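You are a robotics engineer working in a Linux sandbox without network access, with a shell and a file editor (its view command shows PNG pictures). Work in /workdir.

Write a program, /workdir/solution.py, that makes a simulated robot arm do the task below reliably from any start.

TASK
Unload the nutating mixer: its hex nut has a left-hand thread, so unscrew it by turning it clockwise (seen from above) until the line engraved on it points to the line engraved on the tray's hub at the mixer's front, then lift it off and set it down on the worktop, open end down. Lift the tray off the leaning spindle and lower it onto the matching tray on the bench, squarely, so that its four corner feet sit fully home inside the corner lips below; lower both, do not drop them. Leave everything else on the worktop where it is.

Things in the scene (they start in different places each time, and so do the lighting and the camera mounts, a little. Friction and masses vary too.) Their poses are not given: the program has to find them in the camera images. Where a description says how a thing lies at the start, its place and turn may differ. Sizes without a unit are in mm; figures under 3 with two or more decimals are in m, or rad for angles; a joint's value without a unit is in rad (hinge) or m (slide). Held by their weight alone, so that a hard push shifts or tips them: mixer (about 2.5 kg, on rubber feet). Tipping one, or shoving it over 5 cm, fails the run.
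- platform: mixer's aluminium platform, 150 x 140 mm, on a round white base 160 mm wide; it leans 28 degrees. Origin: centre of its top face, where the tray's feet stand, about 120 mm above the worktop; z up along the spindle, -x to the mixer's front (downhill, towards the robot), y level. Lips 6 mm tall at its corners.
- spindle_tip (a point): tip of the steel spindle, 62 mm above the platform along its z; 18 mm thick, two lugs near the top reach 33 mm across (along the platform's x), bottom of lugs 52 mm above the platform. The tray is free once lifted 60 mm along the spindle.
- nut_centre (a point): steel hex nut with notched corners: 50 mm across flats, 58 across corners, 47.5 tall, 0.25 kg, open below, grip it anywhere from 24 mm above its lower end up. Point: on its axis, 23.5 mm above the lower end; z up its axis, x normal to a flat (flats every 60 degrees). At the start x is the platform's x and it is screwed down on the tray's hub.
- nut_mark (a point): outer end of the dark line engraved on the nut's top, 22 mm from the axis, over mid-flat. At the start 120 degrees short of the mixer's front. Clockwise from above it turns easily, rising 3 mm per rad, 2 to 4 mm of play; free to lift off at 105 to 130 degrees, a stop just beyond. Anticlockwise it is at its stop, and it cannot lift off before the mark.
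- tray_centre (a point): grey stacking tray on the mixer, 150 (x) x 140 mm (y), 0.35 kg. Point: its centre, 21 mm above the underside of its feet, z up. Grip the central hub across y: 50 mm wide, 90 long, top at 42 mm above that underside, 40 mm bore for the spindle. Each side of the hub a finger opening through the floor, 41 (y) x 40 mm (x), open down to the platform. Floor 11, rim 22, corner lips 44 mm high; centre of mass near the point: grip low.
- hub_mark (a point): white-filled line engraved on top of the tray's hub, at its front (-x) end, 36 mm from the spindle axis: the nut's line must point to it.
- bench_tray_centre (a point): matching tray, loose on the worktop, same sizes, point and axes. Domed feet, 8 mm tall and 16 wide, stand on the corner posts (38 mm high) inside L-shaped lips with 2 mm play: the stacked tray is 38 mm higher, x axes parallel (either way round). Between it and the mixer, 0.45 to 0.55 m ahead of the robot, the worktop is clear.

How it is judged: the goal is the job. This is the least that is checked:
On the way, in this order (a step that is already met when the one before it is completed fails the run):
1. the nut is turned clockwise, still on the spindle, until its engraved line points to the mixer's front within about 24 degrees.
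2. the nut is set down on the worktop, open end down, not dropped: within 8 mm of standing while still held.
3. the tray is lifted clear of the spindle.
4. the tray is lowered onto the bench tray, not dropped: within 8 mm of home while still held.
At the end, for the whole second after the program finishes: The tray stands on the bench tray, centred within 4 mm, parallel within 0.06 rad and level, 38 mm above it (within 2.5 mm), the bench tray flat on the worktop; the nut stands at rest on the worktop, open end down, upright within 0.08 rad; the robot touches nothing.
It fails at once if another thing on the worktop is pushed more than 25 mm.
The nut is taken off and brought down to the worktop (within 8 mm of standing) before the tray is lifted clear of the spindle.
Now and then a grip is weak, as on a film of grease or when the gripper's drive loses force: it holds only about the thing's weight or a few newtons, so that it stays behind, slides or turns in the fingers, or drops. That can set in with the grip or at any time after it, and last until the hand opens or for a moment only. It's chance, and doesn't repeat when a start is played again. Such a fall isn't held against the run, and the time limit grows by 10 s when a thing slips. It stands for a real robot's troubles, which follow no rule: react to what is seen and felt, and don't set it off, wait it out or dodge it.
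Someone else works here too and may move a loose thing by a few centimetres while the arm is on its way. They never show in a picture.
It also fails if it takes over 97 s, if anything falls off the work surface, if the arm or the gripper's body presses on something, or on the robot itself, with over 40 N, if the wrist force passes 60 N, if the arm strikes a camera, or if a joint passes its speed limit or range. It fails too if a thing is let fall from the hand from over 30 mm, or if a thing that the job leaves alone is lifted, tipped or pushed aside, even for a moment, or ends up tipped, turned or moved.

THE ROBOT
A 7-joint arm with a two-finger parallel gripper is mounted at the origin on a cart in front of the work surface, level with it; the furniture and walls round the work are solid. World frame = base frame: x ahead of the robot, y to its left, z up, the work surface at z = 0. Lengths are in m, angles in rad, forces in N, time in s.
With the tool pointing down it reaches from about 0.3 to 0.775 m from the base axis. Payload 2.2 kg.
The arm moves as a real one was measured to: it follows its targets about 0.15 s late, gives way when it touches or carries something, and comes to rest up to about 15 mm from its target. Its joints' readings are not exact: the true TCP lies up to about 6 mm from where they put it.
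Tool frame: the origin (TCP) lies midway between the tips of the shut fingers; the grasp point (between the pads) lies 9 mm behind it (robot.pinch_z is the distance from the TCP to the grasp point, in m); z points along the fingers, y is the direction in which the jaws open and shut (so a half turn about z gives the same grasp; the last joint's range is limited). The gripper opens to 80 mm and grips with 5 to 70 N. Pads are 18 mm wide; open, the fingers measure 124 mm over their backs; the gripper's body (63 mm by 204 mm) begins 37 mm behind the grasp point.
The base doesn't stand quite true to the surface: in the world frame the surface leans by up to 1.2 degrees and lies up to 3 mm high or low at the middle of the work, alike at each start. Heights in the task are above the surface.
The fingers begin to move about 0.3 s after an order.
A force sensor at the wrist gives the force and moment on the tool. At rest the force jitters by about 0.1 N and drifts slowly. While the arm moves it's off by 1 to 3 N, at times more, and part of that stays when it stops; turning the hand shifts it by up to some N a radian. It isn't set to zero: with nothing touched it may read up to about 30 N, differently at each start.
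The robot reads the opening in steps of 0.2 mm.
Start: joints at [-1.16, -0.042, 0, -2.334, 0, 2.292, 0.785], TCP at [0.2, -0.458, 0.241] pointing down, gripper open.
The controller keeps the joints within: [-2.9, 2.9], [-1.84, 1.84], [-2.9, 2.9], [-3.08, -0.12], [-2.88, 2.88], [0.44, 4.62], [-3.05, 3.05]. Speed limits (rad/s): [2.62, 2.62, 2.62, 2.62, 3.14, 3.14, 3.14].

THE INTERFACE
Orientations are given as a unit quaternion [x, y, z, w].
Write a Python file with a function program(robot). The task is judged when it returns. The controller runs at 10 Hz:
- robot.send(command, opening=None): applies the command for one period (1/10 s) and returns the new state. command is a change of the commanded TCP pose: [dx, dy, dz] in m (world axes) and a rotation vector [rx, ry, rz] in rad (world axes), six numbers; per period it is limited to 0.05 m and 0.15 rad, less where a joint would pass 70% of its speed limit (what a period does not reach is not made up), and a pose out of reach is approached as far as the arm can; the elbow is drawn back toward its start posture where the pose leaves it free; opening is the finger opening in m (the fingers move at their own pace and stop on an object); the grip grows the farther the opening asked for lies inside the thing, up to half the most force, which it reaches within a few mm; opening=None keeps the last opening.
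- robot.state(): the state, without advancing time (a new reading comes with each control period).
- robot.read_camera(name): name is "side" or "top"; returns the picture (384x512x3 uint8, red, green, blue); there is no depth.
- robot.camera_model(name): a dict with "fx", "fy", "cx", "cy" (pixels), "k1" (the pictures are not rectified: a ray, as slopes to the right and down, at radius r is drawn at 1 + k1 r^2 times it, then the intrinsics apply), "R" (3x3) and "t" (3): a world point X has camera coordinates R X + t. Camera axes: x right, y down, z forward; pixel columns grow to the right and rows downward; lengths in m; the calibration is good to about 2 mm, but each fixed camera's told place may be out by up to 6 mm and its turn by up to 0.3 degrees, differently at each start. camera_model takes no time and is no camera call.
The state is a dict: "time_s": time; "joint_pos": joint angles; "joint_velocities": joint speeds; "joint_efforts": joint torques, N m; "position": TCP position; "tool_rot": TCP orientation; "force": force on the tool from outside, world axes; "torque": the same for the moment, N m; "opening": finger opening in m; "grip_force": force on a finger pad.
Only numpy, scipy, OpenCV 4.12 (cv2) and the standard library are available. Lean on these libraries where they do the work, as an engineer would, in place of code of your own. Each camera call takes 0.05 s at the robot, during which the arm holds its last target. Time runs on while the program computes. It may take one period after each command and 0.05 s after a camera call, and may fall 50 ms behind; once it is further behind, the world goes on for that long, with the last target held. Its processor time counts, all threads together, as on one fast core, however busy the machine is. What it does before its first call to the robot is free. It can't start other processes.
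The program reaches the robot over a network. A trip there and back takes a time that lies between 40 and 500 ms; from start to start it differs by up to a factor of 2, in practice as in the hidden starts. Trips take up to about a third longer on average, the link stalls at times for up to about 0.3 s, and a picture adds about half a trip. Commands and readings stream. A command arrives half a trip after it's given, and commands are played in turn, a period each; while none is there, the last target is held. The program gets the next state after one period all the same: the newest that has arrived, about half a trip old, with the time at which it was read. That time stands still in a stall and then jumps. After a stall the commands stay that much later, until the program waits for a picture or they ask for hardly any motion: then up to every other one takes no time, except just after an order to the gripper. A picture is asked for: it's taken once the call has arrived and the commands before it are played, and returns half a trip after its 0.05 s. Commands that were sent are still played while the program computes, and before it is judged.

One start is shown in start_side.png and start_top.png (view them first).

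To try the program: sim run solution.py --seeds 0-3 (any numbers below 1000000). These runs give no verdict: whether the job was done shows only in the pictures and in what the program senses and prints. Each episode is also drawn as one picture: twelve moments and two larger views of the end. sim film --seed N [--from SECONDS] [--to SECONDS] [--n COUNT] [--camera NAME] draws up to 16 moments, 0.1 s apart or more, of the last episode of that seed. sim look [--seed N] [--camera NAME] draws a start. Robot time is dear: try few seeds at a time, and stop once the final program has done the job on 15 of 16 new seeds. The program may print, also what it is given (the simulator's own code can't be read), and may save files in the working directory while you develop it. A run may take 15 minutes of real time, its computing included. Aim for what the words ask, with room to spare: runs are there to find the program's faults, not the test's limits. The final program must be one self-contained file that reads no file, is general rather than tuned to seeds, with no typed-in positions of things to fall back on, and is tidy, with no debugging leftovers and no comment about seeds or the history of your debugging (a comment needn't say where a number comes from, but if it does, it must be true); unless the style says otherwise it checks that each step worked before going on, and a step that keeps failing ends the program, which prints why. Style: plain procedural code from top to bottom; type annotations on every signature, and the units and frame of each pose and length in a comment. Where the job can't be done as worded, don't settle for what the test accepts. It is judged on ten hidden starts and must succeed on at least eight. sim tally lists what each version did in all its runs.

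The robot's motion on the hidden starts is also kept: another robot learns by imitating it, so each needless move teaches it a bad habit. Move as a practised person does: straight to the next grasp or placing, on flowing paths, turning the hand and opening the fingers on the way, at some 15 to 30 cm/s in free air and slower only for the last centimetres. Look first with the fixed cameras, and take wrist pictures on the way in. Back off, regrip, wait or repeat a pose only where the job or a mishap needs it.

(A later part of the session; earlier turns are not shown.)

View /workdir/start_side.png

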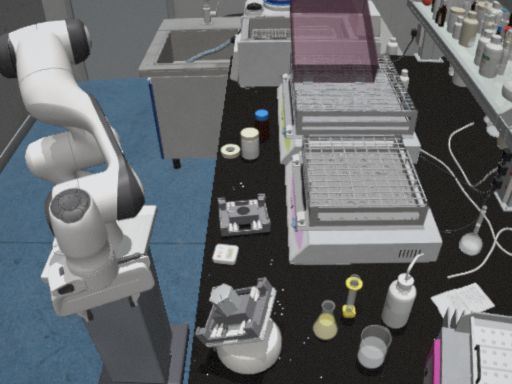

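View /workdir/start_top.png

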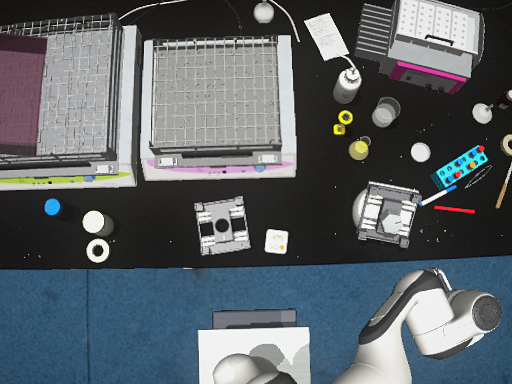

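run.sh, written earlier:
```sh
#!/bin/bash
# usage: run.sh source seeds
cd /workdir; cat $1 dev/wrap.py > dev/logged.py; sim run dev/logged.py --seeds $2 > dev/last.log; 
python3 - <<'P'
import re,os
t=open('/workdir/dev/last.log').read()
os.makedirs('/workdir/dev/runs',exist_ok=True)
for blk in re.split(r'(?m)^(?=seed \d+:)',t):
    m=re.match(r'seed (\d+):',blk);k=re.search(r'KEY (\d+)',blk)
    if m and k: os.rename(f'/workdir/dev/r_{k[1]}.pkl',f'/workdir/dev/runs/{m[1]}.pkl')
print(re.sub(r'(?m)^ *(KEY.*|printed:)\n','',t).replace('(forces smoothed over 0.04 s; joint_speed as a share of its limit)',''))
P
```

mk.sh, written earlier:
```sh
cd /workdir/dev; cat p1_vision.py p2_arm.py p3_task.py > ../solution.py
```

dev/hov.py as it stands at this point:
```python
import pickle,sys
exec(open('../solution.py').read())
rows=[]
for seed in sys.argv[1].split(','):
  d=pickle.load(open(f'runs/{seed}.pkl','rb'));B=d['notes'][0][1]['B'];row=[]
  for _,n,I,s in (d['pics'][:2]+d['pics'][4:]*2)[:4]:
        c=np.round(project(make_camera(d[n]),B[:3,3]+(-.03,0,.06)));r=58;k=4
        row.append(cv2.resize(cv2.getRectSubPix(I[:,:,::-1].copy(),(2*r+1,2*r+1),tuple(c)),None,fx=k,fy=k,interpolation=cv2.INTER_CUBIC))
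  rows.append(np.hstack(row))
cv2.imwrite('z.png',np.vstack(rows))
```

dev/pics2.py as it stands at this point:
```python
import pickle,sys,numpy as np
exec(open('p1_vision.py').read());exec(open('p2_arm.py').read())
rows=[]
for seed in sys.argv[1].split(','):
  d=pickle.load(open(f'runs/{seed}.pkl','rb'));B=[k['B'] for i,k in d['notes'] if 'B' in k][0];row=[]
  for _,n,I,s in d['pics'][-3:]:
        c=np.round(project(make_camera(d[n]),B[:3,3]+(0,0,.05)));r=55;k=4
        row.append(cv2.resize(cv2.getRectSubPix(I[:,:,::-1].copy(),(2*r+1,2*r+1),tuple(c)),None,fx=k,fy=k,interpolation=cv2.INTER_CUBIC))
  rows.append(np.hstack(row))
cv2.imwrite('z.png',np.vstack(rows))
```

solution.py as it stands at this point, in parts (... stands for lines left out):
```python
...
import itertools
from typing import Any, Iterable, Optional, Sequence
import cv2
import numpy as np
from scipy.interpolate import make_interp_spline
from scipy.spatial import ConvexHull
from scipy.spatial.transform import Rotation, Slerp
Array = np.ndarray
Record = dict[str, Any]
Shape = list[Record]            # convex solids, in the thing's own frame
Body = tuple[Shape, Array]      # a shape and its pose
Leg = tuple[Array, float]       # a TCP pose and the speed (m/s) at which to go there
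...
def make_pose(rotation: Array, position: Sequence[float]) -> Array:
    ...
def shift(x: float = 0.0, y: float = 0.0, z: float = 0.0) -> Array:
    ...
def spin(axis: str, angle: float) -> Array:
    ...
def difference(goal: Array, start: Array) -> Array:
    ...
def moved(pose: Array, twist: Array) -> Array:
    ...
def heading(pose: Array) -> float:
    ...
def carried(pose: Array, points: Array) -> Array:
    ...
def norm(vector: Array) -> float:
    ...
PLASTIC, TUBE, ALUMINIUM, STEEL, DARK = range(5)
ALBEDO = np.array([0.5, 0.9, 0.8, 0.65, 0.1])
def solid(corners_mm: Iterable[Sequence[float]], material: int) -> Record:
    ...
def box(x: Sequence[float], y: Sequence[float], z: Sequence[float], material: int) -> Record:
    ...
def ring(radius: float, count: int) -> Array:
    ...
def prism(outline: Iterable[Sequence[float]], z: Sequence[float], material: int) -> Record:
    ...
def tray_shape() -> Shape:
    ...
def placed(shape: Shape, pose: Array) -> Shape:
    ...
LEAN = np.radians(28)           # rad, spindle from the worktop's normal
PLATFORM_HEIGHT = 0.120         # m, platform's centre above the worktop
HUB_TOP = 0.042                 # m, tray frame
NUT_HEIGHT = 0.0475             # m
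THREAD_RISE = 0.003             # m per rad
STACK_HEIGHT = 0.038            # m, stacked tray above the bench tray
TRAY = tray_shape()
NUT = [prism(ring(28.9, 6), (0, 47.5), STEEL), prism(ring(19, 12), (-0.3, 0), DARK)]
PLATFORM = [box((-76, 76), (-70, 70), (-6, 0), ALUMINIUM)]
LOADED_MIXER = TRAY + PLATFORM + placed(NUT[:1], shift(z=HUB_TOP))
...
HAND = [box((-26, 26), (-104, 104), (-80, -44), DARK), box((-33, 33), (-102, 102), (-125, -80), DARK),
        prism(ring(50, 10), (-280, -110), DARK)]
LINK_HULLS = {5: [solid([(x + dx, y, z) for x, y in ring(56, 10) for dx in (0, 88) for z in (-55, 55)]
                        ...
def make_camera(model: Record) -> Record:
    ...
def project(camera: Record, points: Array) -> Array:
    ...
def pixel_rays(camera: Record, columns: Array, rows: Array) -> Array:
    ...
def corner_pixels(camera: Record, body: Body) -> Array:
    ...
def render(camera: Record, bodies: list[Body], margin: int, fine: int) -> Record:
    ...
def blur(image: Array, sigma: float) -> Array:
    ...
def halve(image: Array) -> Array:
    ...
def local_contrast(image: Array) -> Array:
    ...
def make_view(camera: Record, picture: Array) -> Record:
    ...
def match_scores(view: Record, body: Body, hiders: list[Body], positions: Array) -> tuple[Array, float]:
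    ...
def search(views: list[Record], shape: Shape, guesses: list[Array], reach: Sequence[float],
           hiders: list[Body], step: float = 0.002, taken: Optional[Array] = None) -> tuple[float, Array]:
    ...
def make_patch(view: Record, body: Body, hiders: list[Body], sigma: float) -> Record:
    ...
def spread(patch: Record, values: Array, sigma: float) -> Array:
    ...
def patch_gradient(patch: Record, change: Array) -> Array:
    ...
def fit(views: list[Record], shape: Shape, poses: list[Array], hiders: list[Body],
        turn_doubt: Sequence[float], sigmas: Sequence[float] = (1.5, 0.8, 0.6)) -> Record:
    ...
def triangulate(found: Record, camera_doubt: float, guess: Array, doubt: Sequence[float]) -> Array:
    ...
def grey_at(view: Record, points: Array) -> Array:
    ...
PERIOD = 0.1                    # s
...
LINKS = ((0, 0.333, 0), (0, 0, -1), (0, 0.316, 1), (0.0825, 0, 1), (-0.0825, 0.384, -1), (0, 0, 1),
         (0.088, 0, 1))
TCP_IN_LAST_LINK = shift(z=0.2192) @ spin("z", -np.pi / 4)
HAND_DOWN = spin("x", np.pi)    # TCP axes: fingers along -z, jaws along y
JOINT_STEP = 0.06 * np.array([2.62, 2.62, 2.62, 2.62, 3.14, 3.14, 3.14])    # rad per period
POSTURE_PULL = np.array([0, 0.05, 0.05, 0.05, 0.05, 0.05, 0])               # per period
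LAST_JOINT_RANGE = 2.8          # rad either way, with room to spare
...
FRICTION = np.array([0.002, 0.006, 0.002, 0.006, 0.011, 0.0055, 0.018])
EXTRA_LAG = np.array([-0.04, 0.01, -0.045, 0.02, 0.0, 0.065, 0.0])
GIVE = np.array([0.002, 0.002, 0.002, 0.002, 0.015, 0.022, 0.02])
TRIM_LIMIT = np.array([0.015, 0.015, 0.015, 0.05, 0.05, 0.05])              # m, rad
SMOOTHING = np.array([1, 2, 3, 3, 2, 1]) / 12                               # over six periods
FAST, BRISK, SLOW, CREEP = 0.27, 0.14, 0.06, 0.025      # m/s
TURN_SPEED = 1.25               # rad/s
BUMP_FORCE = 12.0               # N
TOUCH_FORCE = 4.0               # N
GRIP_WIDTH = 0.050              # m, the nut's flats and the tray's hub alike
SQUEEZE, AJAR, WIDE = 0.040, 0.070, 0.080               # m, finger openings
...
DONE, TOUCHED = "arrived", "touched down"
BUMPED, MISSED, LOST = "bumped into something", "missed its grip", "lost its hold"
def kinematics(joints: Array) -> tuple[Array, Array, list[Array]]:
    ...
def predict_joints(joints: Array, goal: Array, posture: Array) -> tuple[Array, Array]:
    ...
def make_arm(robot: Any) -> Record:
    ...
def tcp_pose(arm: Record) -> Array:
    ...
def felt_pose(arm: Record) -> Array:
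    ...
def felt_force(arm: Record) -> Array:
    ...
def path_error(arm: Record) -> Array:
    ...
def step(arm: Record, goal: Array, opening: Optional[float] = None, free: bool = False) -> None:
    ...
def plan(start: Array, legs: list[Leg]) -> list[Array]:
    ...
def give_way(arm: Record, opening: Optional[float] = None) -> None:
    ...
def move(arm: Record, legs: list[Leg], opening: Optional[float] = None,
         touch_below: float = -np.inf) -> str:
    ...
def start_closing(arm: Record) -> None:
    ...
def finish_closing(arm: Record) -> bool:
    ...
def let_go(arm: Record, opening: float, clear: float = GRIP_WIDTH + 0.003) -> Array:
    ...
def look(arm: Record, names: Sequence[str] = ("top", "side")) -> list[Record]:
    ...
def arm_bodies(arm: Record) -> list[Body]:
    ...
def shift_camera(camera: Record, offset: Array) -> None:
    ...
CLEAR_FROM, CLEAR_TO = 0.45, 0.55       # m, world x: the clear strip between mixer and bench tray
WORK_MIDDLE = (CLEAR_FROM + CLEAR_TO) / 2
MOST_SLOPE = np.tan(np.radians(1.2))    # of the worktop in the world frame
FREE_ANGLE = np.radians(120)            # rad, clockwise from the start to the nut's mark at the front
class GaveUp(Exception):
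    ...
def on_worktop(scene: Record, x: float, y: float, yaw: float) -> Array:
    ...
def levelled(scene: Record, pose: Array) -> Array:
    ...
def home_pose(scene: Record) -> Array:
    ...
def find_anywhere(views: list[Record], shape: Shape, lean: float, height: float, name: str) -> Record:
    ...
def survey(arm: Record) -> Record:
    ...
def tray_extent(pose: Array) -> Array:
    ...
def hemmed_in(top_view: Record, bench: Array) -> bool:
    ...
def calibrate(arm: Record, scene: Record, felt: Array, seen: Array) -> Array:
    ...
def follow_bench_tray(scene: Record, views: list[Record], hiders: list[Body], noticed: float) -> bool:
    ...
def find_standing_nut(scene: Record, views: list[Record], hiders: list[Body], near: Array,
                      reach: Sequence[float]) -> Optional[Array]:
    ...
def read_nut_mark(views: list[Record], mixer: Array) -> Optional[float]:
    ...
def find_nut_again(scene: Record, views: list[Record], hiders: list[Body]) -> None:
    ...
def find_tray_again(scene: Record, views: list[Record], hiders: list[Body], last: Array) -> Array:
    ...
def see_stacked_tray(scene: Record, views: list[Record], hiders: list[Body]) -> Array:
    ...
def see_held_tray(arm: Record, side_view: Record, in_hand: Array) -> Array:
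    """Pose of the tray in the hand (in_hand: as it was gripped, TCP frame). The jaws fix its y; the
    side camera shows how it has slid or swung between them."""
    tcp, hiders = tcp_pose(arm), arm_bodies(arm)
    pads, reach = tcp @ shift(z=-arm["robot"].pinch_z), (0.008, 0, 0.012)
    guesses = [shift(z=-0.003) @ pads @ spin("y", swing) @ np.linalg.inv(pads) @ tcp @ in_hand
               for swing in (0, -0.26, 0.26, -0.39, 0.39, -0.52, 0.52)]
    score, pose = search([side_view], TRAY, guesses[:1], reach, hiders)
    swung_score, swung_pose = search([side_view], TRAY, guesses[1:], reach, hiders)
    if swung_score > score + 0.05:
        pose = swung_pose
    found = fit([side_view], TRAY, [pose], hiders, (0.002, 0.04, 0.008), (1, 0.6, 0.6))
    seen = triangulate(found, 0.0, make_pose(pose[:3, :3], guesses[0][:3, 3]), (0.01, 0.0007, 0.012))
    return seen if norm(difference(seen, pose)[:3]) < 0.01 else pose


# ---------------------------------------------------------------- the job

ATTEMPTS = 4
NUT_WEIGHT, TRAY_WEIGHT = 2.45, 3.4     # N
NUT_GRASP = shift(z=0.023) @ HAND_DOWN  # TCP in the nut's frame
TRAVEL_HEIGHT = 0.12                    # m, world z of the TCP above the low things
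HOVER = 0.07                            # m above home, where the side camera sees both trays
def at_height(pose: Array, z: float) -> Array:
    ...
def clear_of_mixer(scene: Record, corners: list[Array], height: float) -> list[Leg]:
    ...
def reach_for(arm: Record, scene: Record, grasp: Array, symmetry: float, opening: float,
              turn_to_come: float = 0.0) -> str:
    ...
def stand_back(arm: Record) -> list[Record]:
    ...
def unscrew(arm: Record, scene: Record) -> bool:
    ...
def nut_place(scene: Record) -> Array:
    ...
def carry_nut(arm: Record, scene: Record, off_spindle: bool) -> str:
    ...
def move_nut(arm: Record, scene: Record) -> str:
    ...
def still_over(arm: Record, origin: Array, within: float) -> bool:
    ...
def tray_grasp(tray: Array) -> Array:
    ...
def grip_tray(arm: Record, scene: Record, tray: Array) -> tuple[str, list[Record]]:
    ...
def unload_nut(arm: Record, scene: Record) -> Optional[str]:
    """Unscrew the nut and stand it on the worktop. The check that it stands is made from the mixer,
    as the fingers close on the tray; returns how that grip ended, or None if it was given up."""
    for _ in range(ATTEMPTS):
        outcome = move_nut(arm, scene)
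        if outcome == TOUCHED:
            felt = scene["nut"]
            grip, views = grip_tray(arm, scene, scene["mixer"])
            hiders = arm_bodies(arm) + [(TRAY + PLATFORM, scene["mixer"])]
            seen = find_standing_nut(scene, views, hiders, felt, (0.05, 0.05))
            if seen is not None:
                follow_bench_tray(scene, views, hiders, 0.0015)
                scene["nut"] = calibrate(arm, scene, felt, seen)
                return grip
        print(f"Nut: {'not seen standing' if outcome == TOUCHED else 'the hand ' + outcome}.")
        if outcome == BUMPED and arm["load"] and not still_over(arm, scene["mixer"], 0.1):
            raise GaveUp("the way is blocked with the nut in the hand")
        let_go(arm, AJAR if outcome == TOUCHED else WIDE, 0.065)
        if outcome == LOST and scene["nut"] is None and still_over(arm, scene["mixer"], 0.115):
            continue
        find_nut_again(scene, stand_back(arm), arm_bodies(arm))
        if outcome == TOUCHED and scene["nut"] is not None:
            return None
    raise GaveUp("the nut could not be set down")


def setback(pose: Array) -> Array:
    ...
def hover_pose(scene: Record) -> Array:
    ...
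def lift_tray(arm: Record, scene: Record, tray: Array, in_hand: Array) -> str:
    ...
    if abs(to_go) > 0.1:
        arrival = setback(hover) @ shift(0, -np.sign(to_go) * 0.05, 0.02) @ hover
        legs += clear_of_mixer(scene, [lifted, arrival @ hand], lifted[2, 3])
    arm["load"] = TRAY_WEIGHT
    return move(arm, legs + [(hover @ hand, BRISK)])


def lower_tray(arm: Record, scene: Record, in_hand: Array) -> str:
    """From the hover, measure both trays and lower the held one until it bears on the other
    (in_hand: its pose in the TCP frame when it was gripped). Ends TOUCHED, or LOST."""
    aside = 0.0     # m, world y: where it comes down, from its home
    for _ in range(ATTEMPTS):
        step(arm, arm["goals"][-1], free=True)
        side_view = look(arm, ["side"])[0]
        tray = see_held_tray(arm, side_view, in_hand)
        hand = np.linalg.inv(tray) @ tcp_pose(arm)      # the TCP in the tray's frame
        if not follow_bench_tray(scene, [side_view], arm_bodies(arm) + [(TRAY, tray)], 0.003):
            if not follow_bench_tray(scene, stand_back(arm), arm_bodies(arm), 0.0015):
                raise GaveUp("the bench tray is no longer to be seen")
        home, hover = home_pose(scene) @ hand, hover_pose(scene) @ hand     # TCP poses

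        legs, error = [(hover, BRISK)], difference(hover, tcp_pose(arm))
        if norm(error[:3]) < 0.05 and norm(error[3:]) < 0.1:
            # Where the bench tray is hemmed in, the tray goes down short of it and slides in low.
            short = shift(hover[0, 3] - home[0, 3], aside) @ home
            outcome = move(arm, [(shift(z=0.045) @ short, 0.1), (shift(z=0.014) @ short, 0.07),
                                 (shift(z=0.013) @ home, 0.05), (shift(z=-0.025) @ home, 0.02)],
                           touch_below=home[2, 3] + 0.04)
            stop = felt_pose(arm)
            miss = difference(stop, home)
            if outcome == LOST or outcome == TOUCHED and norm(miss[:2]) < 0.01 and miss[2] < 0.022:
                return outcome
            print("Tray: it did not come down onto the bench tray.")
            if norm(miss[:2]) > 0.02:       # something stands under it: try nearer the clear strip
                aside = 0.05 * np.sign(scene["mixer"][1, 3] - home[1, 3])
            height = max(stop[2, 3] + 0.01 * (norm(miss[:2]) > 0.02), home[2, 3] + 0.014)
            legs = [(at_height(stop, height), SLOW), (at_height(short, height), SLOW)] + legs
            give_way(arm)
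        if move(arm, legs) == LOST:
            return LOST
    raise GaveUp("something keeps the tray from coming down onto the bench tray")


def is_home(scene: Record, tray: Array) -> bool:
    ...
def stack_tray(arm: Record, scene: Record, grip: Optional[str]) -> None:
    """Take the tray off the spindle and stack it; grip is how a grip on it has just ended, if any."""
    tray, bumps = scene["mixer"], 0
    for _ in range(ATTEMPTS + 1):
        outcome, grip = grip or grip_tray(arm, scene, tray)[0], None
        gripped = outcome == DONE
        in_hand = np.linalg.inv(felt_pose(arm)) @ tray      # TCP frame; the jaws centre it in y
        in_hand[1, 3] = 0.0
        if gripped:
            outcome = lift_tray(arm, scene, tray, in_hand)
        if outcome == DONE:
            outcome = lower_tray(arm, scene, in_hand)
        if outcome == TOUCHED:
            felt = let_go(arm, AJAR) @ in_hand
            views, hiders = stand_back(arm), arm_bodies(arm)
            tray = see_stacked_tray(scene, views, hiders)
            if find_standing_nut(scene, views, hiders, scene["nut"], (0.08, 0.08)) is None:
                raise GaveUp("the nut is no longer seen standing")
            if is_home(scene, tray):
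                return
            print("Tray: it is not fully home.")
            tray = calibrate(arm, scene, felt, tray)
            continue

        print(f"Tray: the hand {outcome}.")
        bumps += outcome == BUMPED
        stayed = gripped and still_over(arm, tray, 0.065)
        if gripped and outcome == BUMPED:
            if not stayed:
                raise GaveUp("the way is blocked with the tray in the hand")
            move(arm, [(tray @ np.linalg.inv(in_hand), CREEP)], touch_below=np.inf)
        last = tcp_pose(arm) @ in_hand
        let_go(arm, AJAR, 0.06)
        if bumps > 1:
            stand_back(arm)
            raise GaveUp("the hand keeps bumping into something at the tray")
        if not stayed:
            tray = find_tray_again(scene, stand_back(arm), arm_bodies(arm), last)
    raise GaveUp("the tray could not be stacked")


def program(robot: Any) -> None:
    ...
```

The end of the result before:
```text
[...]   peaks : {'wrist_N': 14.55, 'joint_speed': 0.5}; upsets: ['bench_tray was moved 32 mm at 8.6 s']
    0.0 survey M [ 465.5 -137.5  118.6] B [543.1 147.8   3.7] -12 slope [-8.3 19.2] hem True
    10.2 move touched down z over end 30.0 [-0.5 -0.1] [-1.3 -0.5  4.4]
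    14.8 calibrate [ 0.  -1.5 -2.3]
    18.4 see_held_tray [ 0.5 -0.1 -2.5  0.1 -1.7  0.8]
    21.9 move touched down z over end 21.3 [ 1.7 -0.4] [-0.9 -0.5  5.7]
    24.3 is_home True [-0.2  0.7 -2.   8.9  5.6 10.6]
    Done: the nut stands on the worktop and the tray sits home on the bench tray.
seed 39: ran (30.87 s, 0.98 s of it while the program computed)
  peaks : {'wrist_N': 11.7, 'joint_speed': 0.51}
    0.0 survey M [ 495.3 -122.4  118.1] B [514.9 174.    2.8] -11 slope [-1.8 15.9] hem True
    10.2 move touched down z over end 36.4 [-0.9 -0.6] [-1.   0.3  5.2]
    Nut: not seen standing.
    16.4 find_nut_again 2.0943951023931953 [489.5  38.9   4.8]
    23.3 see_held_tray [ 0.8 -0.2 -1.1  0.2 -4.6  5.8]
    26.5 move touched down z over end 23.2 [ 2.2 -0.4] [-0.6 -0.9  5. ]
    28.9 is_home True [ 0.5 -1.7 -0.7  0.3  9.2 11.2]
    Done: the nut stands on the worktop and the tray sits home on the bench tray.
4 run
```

```bash
cd /workdir/dev; cat > dbg.py <<'E'
import pickle,sys
exec(open('../solution.py').read())
np.set_printoptions(precision=2,suppress=True,linewidth=200)
def tile(seed,idx,centre,half=70,Z=4):
    d=pickle.load(open(f'runs/{seed}.pkl','rb'));i,n,p,st=d['pics'][idx];cam=make_camera(d[n])
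    c=project(cam,np.array(centre if centre is not None else st['position'])).astype(int)
    im=cv2.getRectSubPix(p[:,:,::-1].copy(),(2*half,2*half),(float(c[0]),float(c[1])));return cv2.resize(im,None,fx=Z,fy=Z,interpolation=cv2.INTER_CUBIC)
if __name__=='__main__':
    cv2.imwrite('z.png',np.vstack([np.hstack([tile(14,4,None,50),tile(14,5,None,50),tile(14,6,None,50)]),np.hstack([tile(39,2,(.49,.04,.02),50),tile(39,3,(.49,.04,.02),50),tile(39,4,(.49,.04,.02),50)])]))
E
python3 dbg.py
```

View /workdir/dev/z.png

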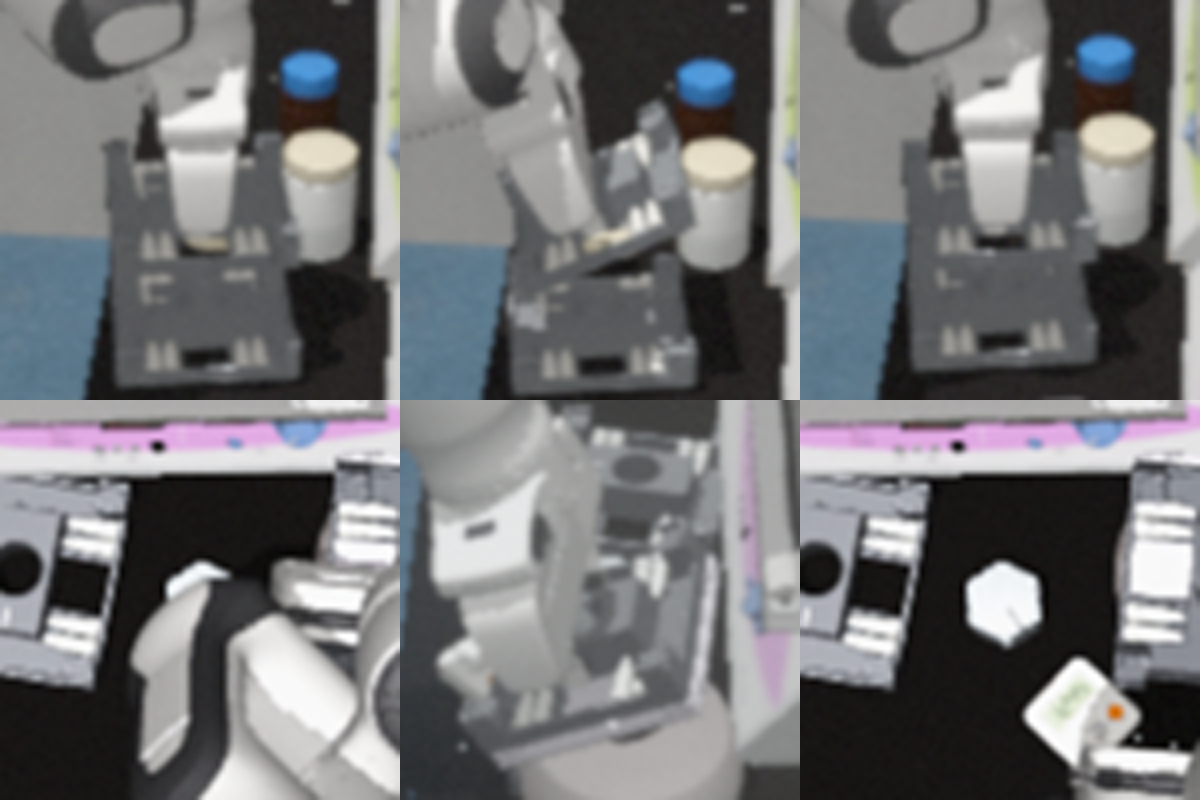

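```bash
cd /workdir/dev; cat > a11.py <<'E'
import pickle,sys
exec(open('../solution.py').read())
np.set_printoptions(precision=0,suppress=True,linewidth=250)
C=pickle.load(open('cases.pkl','rb'));rng=np.random.default_rng(0);print(len(C),C[0].keys())
for sd,k in((14,4),(14,6),(19,4),(27,4),(39,-3)):
    d=pickle.load(open(f'runs/{sd}.pkl','rb'));i,n,p,st=d['pics'][k];assert n=='side'
    cam=d['notes'][0][1]['cams']['side'];v=make_view(cam,p);tcp=tcp_pose({'state':st})
    B=d['notes'][0][1]['B'];T=make_pose(on_worktop(d['notes'][0][1]['scene'],0,0,heading(tcp) if abs(heading(tcp))<1.5 else heading(tcp)-np.pi)[:3,:3],tcp[:3,3]-(0,0,.0225))
    C.append(dict(st=st,view=v,true=T))
pickle.dump(C,open('cases2.pkl','wb'))
for sw in (0,.3,-.45):
    R=[]
    for c in C:
        tcp=tcp_pose({'state':c['st']});hid=arm_bodies({'state':c['st']});v=c['view'];pads=tcp@shift(z=-.0088)
        T=shift(*rng.normal(size=3)*(.0015,0,.002))@c['true'];T=pads@spin('y',-sw)@np.linalg.inv(pads)@T
        G=[shift(z=-.003)@pads@spin('y',a)@np.linalg.inv(pads)@T for a in (0,-.26,.26,-.39,.39,-.52,.52)]
        a=search([v],TRAY,G[:1],(.008,0,.012),hid);b=search([v],TRAY,G[1:],(.008,0,.012),hid)
        q=[fit([v],TRAY,[p],hid,(.002,.04,.008),(1,.6))['quality'][0] for _,p in (a,b)]
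        R.append(100*np.array((a[0],b[0],q[0],q[1])))
    print(sw);print(np.array(R).T)
E
python3 a11.py
```

```text
20 dict_keys(['name', 'st', 'true', 'view', 'back', 'inM', 'inT', 'left'])
0
[[ 33.  57.  77.  47.  62.  46.  68.  70.  82.  53.  66.  52.  69.  64.  79.  49.  51.  23.  62.  50.   9.  16.  16.  60.  60.]
 [ 19.  34.  55.  33.  36.  30.  47.  47.  53.  27.  56.  27.  46.  53.  57.  30.  17.  20.  38.  31.  13.  15.  17.  38.  36.]
 [ 64.  43.  70.  50.  65.  42.  67.  64.  72.  16.  69.  70.  76.  70.  70.  43.  57.  71.  66.  51.  77.  75.  72.  68.  73.]
 [ 64.   2.  38.  32.  38.  19.  48.  35.  61. -14.  55.  63.  59.  54.  58.  34.  26.  15.  40.  35.  20.  35.  26.  40.  55.]]
0.3
[[  8.  30.  51.  30.  37.  25.  45.  43.  49.  24.  32.  17.  47.  52.  57.  27.  15.   4.  35.  21.   1.  16.   3.  24.  31.]
 [ 33.  58.  76.  49.  62.  51.  65.  67.  82.  54.  68.  48.  67.  66.  79.  48.  46.  23.  61.  48.  11.  17.  18.  58.  59.]
 [ 26.  25.  33.  31.  34.  20.  43.  34.  56.   9.  45.  34.  57.  50.  56.  35.  35. -10.  39.  18.  53.  41.  56.  29.  53.]
 [ 66.  38.  68.  47.  63.  38.  66.  58.  74.  17.  68.  63.  77.  67.  73.  38.  52.  70.  66.  50.  -2.  76.  71.  69.  74.]]
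-0.45
[[ 15.  26.  24.  25.  19.  14.  25.  17.  36.  14.  40.  12.  14.  33.  32.  30.  21.  18.  23.  21.  15.  14.  13.  24.  12.]
 [ 34.  56.  74.  45.  61.  51.  65.  65.  79.  50.  71.  48.  64.  64.  74.  49.  45.  25.  59.  48.  16.  20.  16.  55.  57.]
 [-35. -13.  12.   6.  -2.  21.   7.  13.  27.  -1.  40.  38.   8.  42.   9.  -6.   6.  10.  -2.  27.  18.  30.  28.  20.  10.]
 [ 64.  36.  69.  45.  62.  35.  66.  62.  71.  18.  67.  70.  77.  64.  74.  34.  54.  69.  67.  49.  18.  26.  22.  69.  71.]]
```

```bash
cd /workdir/dev; cat > ed.py <<'E'
class F:
    def __init__(s,p): s.p=p;s.s=open(p).read()
    def rep(s,a,b):
        assert s.s.count(a)==1,(s.s.count(a),a);s.s=s.s.replace(a,b)
    def between(s,a,b,new):
        i=s.s.index(a);j=s.s.index(b,i);s.s=s.s[:i]+new+s.s[j:]
    def save(s): open(s.p,'w').write(s.s)
E
python3 - <<'E'
from ed import F
f=F('p3_task.py')
f.between('''    pads, reach = tcp @ shift''','# ---------------------------------------------------------------- the job','''    pads, best, tray = tcp @ shift(z=-arm["robot"].pinch_z), -np.inf, tcp @ in_hand
    for swings, head_start in (((0,), 0.15), ((-0.52, -0.39, -0.26, 0.26, 0.39, 0.52), 0)):
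        guesses = [shift(z=-0.003) @ pads @ spin("y", swing) @ np.linalg.inv(pads) @ tcp @ in_hand
                   for swing in swings]
        score, pose = search([side_view], TRAY, guesses, (0.008, 0, 0.012), hiders)
        found = fit([side_view], TRAY, [pose], hiders, (0.002, 0.04, 0.008), (1, 0.6, 0.6))
        merit = score + found["quality"][0] + head_start
        if merit > best:
            between_jaws = make_pose(pose[:3, :3], (tcp @ in_hand)[:3, 3])
            seen = triangulate(found, 0.0, between_jaws, (0.01, 0.0007, 0.012))
            best, tray = merit, seen if norm(difference(seen, pose)[:3]) < 0.01 else pose
    return tray


''')
f.rep('''            if seen is not None:
                follow_bench_tray(scene, views, hiders, 0.0015)
                scene["nut"] = calibrate(arm, scene, felt, seen)
                return grip
''','''            if seen is not None or is_hidden(views[0], (NUT, felt), hiders):
                follow_bench_tray(scene, views, hiders, 0.0015)
                scene["nut"] = felt if seen is None else calibrate(arm, scene, felt, seen)
                return grip
''')
f.rep('''Unscrew the nut and stand it on the worktop. The check that it stands is made from the mixer,
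    as the fingers close on the tray; returns how that grip ended, or None if it was given up."""''','''Unscrew the nut and stand it on the worktop. It is felt to touch down, and unless the arm hides
    it, seen to stand as the fingers close on the tray. Returns how that grip ended, if it is kept."""''')
f.save()
f=F('p1_vision.py')
f.rep('''def blur(''','''def is_hidden(camera: Record, body: Body, hiders: list[Body]) -> bool:
    """Whether the hiders keep over a third of the body from the camera."""
    alone, among = render(camera, [body], 0, 1), render(camera, [body] + hiders, 0, 1)
    return bool((among["faces"][among["face"], 4] == 0).sum() < 2 / 3 * (alone["face"] > 0).sum())


def blur(''')
f.save()
E
sh mk.sh; ./run.sh solution.py 14,21,39,47,51 | grep -v drawn
```

```text
seed 14: ran (25.95 s, 0.85 s of it while the program computed)
  peaks : {'wrist_N': 11.84, 'joint_speed': 0.42}
    0.0 survey M [ 595.7 -198.6  113.7] B [419.7 285.2   4.4] 9 slope [-7.  19.7] hem False
    10.6 move touched down z over end 30.8 [0.5 1.3] [-2.4 -0.6  6.5]
    14.9 calibrate [ 4.5 -3.9  0.9]
    19.3 see_held_tray [-3.9 -0.6  0.9  0.2 11.8  5. ]
    21.8 move touched down z over end 24.6 [0.8 0. ] [-3.4 -1.8  5.9]
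    24.0 is_home True [  2.7  -1.2   0.8   2.1 -16.4  12.6]
    Done: the nut stands on the worktop and the tray sits home on the bench tray.
seed 21: ran (28.34 s, 1.25 s of it while the program computed)
  peaks : {'wrist_N': 7.33, 'joint_speed': 0.4}
    0.0 survey M [455.  225.3 123.2] B [ 548.5 -189.5   -4.6] -16 slope [-9.7 18.6] hem True
    11.7 move touched down z over end 33.8 [-0.6 -0.4] [-2.5 -0.3  5.2]
    16.0 calibrate [ 5.  -5.4  3.4]
    20.2 see_held_tray [  0.6  -0.2  -2.6   0.6 -13.6   3.5]
    23.9 move touched down z over end 27.0 [ 1.3 -1. ] [-1.6  0.6  4.1]
    26.4 is_home True [ 2.   1.6 -0.1 21.9 -0.4 -0.4]
    Done: the nut stands on the worktop and the tray sits home on the bench tray.
seed 39: ran (25.84 s, 0.97 s of it while the program computed)
  peaks : {'wrist_N': 12.84, 'joint_speed': 0.5}
    0.0 survey M [ 495.3 -122.4  118.1] B [514.9 174.    2.8] -11 slope [-1.8 15.9] hem True
    10.4 move touched down z over end 31.1 [0.8 0.1] [-1.4 -0.2  6.1]
    18.3 see_held_tray [ 0.5 -0.1 -1.3  0.2  0.8  3.2]
    21.6 move touched down z over end 23.0 [ 2.3 -0.3] [-0.1 -0.2  4.9]
    24.0 is_home True [ 1.  -1.6 -0.6  3.8  9.5 11.1]
    Done: the nut stands on the worktop and the tray sits home on the bench tray.
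seed 47: ran (32.33 s, 0.98 s of it while the program computed)
  peaks : {'wrist_N': 17.35, 'joint_speed': 0.49}
    0.0 survey M [425.2 367.2 126.2] B [ 604.4 -240.5   -4.3] 14 slope [-0.2 17.9] hem True
    13.0 move touched down z over end 33.3 [-0.4  2.1] [-1.5 -0.4  4.3]
    18.0 calibrate [ 7.2 -3.5  3.4]
    22.8 see_held_tray [ 1.4  0.3 -2.7  0.5 -2.5  2.1]
    27.8 move touched down z over end 26.6 [-0.4 -1.7] [-2.   0.6  5. ]
    30.5 is_home True [ 2.3  1.5 -0.8 13.3 -2.3  6.4]
    Done: the nut stands on the worktop and the tray sits home on the bench tray.
seed 51: ran (27.03 s, 0.82 s of it while the program computed)
  peaks : {'wrist_N': 14.18, 'joint_speed': 0.42}
    0.0 survey M [ 449.8 -278.4  114.7] B [544.6 106.2   2.1] 10 slope [-6.1 20. ] hem True
    11.0 move touched down z over end 33.7 [0.8 0.5] [-1.2  0.8  7.3]
    15.1 calibrate [ 2.4 -5.2  3.2]
    19.0 see_held_tray [ 1.5  0.3 -1.   0.5 10.8  5.1]
    22.8 move touched down z over end 25.1 [ 2.6 -0. ] [-1.  -0.4  5. ]
    25.1 is_home True [ 1.6 -0.  -0.4 -2.1 -4.1  2.9]
    Done: the nut stands on the worktop and the tray sits home on the bench tray.
5 run
```

```bash
cd /workdir/dev; cat > fin.py <<'E'
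from dbg import *
rows=[]
for sd in sys.argv[1:]:
    d=pickle.load(open(f'runs/{sd}.pkl','rb'));lg=[l for l in d['log'] if l['tag']=='lower_tray'];c=lg[-1]['s']['position'] if lg else d['notes'][0][1]['B'][:3,3]
    t=np.vstack([tile(sd,-2,np.array(c)-(0,0,.02),50,3),tile(sd,-1,np.array(c)-(0,0,.02),50,3)]);cv2.putText(t,sd,(5,20),0,.7,(0,255,255));rows.append(t)
rows+=[rows[0]*0]*(-len(rows)%4 if len(rows)>5 else 0);n=4 if len(rows)>5 else len(rows)
cv2.imwrite('z.png',np.vstack([np.hstack(rows[i:i+n]) for i in range(0,len(rows),n)]))
E
python3 fin.py 14 21 39 47 51; ls -t ../pics | head -3
```

View /workdir/dev/z.png

```text
film_94_51.png
film_94_47.png
film_94_39.png
```

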